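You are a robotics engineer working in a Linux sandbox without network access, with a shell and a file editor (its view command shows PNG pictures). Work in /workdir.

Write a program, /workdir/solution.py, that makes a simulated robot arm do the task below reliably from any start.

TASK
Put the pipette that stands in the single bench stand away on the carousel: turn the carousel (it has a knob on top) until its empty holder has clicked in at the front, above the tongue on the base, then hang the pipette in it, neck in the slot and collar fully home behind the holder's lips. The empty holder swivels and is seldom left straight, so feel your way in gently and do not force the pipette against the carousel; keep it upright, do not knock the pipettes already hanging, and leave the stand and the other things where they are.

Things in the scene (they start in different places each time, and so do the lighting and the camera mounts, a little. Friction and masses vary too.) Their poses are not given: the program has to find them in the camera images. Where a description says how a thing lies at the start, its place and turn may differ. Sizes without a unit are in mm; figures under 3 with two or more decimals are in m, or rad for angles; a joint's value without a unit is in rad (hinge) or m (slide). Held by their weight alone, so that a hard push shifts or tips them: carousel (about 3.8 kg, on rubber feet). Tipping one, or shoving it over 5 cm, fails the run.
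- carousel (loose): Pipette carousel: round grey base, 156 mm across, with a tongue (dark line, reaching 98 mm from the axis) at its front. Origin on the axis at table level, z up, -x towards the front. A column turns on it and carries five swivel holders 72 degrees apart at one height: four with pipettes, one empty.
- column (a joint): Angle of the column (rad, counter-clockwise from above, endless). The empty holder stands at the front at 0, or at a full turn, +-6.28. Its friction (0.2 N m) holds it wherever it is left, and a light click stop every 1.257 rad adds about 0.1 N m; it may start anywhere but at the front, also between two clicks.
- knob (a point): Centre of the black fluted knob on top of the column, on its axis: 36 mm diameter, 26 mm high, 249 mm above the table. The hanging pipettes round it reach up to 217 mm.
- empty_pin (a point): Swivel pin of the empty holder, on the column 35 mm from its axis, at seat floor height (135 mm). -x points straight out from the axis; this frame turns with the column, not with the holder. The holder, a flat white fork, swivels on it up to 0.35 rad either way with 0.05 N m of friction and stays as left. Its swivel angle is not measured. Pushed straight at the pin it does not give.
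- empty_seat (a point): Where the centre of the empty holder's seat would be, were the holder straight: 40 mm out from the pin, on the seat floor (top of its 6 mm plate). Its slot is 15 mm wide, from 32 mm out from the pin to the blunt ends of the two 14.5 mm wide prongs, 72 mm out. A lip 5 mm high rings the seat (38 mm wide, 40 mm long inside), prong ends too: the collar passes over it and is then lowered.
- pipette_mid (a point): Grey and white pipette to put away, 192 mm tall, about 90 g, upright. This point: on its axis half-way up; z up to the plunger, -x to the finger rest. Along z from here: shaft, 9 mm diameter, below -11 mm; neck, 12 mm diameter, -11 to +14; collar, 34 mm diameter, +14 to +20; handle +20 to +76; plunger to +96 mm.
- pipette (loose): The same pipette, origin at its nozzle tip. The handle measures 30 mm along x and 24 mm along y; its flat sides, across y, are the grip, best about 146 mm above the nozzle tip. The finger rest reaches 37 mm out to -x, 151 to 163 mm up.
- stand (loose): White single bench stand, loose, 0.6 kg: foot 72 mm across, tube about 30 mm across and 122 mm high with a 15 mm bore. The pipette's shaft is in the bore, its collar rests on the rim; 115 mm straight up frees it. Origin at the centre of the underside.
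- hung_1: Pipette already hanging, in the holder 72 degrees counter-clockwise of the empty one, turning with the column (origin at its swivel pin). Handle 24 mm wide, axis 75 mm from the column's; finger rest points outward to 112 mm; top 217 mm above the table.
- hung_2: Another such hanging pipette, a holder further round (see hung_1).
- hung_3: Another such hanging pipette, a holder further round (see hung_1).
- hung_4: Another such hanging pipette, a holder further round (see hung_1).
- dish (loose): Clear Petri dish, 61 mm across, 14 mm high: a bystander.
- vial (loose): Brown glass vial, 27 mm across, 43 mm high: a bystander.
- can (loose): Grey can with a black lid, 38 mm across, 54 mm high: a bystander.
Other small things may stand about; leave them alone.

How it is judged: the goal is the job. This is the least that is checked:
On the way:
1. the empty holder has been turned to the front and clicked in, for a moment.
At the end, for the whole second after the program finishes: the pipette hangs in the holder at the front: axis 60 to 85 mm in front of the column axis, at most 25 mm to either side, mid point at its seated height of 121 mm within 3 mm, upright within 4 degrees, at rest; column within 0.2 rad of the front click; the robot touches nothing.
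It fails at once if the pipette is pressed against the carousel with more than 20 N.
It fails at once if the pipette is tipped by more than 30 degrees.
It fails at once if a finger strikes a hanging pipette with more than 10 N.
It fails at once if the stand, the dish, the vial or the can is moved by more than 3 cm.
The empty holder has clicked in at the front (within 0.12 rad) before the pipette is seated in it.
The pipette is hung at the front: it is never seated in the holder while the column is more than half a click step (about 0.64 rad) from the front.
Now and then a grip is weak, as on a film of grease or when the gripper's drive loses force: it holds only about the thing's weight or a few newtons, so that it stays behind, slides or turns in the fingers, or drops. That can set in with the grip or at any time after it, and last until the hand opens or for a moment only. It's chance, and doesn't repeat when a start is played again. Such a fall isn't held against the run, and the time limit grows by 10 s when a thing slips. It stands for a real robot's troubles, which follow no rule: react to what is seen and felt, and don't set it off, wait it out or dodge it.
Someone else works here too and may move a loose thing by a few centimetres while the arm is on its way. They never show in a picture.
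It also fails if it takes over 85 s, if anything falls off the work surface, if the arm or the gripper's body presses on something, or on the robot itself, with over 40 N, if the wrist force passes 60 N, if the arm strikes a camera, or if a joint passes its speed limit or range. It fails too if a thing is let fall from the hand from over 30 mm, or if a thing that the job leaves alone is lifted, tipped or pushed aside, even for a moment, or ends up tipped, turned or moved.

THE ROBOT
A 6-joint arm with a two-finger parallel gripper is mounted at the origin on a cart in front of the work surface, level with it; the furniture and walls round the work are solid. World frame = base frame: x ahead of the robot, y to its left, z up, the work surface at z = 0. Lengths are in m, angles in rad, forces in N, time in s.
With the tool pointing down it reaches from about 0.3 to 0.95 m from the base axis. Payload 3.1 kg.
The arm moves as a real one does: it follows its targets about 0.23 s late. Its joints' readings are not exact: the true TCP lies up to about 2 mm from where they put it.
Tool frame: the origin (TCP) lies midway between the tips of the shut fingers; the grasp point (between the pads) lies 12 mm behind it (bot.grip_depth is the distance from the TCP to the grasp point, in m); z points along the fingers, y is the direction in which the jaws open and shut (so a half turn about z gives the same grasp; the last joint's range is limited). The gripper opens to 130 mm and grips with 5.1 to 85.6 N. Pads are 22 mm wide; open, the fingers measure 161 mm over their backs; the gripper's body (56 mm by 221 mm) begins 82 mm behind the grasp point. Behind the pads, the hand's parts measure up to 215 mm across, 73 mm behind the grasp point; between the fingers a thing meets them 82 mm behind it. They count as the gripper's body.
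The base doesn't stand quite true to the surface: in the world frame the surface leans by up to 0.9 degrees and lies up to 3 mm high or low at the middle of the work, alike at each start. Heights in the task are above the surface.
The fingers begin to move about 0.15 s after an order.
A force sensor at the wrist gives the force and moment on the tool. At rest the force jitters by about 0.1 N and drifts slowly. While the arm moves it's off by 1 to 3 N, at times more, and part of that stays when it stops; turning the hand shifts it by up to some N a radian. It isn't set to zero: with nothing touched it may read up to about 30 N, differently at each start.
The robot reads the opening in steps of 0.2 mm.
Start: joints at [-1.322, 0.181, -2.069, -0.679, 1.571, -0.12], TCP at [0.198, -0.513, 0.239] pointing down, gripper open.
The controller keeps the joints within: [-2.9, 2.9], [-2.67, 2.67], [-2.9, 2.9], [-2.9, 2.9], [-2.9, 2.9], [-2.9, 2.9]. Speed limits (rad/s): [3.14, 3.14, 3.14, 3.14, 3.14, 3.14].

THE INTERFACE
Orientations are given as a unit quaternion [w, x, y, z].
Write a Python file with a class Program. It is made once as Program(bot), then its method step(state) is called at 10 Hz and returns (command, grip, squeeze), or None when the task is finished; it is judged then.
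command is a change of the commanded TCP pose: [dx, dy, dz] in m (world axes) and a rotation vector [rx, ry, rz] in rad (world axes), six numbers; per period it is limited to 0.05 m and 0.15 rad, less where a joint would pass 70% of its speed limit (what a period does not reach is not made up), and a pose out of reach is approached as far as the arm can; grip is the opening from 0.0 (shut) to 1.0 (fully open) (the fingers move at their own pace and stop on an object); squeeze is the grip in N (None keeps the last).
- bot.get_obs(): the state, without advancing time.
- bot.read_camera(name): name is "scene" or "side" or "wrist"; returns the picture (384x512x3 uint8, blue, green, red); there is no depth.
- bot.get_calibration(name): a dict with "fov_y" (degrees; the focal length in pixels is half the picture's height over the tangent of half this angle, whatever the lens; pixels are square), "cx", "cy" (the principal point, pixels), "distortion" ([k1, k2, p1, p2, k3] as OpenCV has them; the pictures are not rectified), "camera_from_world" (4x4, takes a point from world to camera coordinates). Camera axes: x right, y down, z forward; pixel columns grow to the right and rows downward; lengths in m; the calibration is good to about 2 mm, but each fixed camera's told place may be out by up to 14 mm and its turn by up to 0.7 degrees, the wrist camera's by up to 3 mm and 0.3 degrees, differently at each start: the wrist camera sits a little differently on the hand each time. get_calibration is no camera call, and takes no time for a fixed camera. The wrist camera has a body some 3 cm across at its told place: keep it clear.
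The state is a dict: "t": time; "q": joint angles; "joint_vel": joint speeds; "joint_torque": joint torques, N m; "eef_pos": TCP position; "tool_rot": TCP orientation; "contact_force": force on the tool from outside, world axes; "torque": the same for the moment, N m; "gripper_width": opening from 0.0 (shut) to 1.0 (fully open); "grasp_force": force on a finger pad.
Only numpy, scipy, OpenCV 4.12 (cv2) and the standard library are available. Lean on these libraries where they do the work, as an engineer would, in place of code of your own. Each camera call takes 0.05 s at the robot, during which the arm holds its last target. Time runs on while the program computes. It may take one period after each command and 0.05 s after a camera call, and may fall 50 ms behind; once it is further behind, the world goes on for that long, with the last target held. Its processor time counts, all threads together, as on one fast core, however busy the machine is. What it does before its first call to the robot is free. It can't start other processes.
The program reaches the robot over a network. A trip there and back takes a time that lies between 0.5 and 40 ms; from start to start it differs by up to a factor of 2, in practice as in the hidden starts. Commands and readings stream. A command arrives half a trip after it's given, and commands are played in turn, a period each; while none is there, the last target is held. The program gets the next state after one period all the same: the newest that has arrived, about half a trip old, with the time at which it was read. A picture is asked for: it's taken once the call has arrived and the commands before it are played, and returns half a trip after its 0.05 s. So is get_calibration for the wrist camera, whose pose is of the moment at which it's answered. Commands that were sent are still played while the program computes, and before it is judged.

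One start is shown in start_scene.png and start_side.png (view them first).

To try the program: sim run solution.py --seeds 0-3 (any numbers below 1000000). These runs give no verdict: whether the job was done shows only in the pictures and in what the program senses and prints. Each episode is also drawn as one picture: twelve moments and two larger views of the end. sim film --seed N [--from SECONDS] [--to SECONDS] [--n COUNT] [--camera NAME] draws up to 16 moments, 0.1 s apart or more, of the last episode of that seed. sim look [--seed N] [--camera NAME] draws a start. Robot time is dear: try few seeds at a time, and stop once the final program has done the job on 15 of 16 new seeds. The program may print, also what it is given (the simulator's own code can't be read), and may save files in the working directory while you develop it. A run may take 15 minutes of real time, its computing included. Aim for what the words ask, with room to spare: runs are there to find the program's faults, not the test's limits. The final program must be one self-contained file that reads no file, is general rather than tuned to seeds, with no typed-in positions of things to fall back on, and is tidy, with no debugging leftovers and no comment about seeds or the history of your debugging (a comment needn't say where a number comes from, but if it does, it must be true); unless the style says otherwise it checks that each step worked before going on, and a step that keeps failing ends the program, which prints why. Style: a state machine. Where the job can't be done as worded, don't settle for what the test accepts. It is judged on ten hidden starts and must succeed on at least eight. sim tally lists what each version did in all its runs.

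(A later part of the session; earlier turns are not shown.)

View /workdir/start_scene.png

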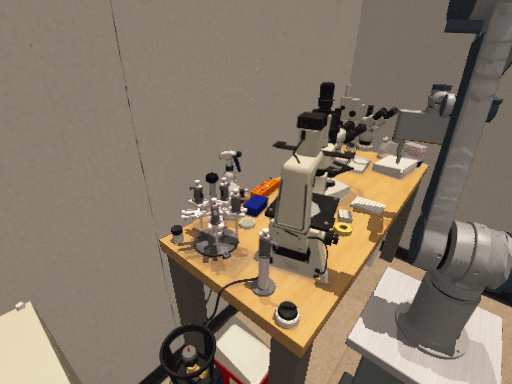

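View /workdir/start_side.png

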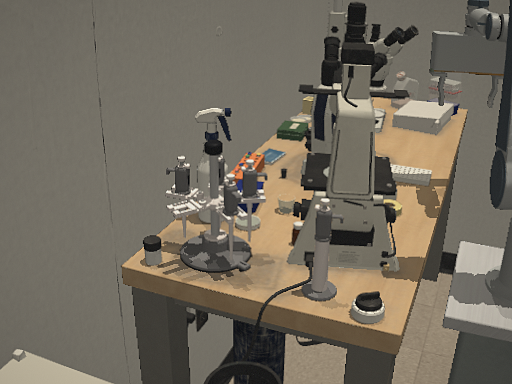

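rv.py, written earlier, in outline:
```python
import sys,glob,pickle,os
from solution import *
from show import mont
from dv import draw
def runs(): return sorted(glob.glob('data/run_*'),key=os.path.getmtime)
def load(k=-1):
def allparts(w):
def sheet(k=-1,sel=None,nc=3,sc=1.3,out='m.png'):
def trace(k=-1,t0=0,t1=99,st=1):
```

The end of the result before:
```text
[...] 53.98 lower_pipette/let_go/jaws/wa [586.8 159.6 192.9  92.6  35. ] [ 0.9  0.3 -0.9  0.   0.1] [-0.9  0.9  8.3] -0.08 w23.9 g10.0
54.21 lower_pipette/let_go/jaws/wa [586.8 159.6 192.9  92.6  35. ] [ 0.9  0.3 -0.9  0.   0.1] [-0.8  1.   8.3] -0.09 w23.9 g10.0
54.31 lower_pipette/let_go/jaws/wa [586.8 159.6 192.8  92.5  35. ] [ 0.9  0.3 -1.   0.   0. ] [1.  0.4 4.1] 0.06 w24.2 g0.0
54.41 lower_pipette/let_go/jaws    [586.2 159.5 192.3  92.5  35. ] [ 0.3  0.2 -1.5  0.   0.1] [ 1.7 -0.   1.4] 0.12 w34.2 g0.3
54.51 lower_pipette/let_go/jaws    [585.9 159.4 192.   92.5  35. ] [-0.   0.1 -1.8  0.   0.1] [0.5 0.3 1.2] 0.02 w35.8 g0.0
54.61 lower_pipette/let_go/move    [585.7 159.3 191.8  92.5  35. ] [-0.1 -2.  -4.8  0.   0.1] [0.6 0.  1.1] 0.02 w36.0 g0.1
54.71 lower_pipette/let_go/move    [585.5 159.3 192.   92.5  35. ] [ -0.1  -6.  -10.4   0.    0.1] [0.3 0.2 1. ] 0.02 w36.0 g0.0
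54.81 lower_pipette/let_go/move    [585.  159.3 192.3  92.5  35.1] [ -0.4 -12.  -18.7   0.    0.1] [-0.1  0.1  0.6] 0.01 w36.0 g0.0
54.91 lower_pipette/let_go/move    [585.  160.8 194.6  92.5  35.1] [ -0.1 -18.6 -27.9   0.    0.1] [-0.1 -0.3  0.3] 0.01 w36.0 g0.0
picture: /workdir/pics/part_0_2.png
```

View /workdir/pics/part_0_2.png

```bash
cd /workdir; cat > t4.py <<'E'
from rv import *
log,sh,V=load();ims=[]
w0=sh[10]['world']
for i in (3,6,11,12,13,14,15):
  for nm,P in (('all',carousel_parts),('hold',holder_parts)):
    w=dict(sh[i]['world'] if i==3 else w0)
    if i>=14: search([V[i]],w,carousel_parts,.003,carousel=places(w['carousel'],.05,.003))
    refine([V[i]],w,P,carousel=[.003,.003,1e-6],**(dict(front=.02,column=.02,swivel=.03) if nm=='all' else {}))
    print(i,nm,((w['carousel']-w0['carousel'])*1000).round(1),np.round([w[k]-w0[k] for k in('front','column','swivel')],3),[round(float(match([V[i]],w,f)),2) for f in (knob_parts,base_parts,holder_parts)])
for i in (8,9,10,11,12,14):
    v=V[i];w=sh[i]['world'];cam=v.camera(w);R,p=v.hand;g=p-.0115*R[:,2];Rp=R@np.diag([1,-1,-1])@rot_vec([0,-HANDLE_TILT,0]);o=g-Rp[:,2]*HANDLE_GRIP
    if i==8: Rp=upright(w,w['pipette_yaw']);o=w['pipette']
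    pts=[[0,0,0],[15,0,130],[15,0,140],[15,0,150],[15,0,160],[15,0,170],[15,5,140],[15,-5,140]]+[[17*np.cos(a),17*np.sin(a),110] for a in np.linspace(-1.5,1.5,9)]+[[0,s*4.5,z] for s in(-1,1) for z in (20,40,60,85)]
    u=v.project(np.array(pts)*MM@Rp.T+o,cam);sc=6;x0,y0=230,85
    im=cv2.resize((255*(sh[i]['im'][y0:y0+195,x0:x0+110]/255)**.7).astype(np.uint8),None,fx=sc,fy=sc,interpolation=cv2.INTER_CUBIC)
    for q in u: cv2.circle(im,tuple(((q-(x0,y0)+.5)*sc).astype(int).tolist()),2,(0,0,255),-1)
    ims.append(im)
mont(ims,3)
E
python3 t4.py
```

View /workdir/m.png

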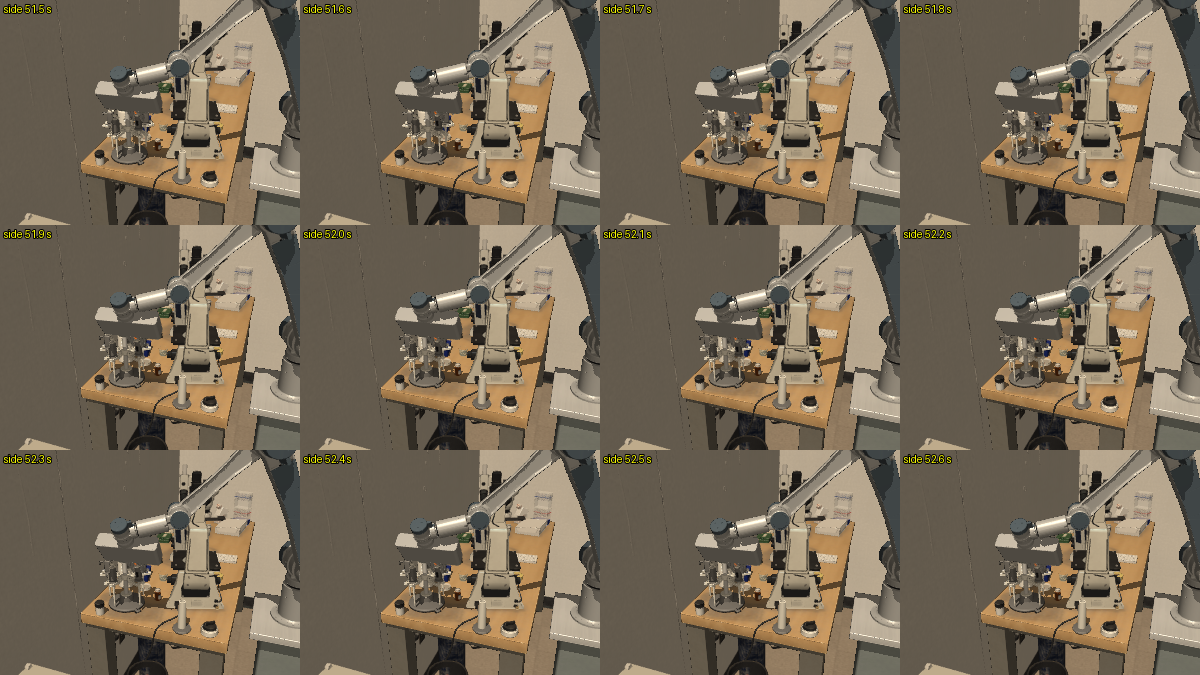

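```text
3 all [ 0.8  1.5 -1.6] [0.001 2.842 0.028] [0.72, 0.48, 0.78]
3 hold [ 0.9  2.  -1.6] [-0.008  2.854 -0.003] [0.65, 0.43, 0.77]
6 all [-0.7 -2.6  0. ] [-0.005 -0.004  0.002] [0.0, 0.7, 0.39]
6 hold [ 2.6 -4.2 -0. ] [0. 0. 0.] [0.0, 0.34, 0.6]
11 all [1.5 1.6 0. ] [-0.007 -0.005  0.007] [0.21, 0.52, 0.65]
11 hold [ 1.5  1.6 -0. ] [0. 0. 0.] [0.21, 0.53, 0.65]
12 all [1.2 2.2 0. ] [ 0.002  0.016 -0.001] [0.0, 0.67, 0.46]
12 hold [0.5 0.9 0. ] [0. 0. 0.] [0.0, 0.58, 0.46]
13 all [ 0.4  3.  -0. ] [-0.001  0.019 -0.013] [0.0, 0.49, 0.61]
13 hold [-0.2  2.1 -0. ] [0. 0. 0.] [0.0, 0.47, 0.61]
14 all [17.2 -6.3  0. ] [-0.007  0.019 -0.009] [0.0, 0.52, 0.33]
14 hold [16.8 -7.5 -0. ] [0. 0. 0.] [0.0, 0.44, 0.32]
15 all [17.5 -6.2 -0. ] [-0.001  0.017 -0.006] [0.0, 0.49, 0.38]
15 hold [16.7 -7.3 -0. ] [0. 0. 0.] [0.0, 0.45, 0.38]
```

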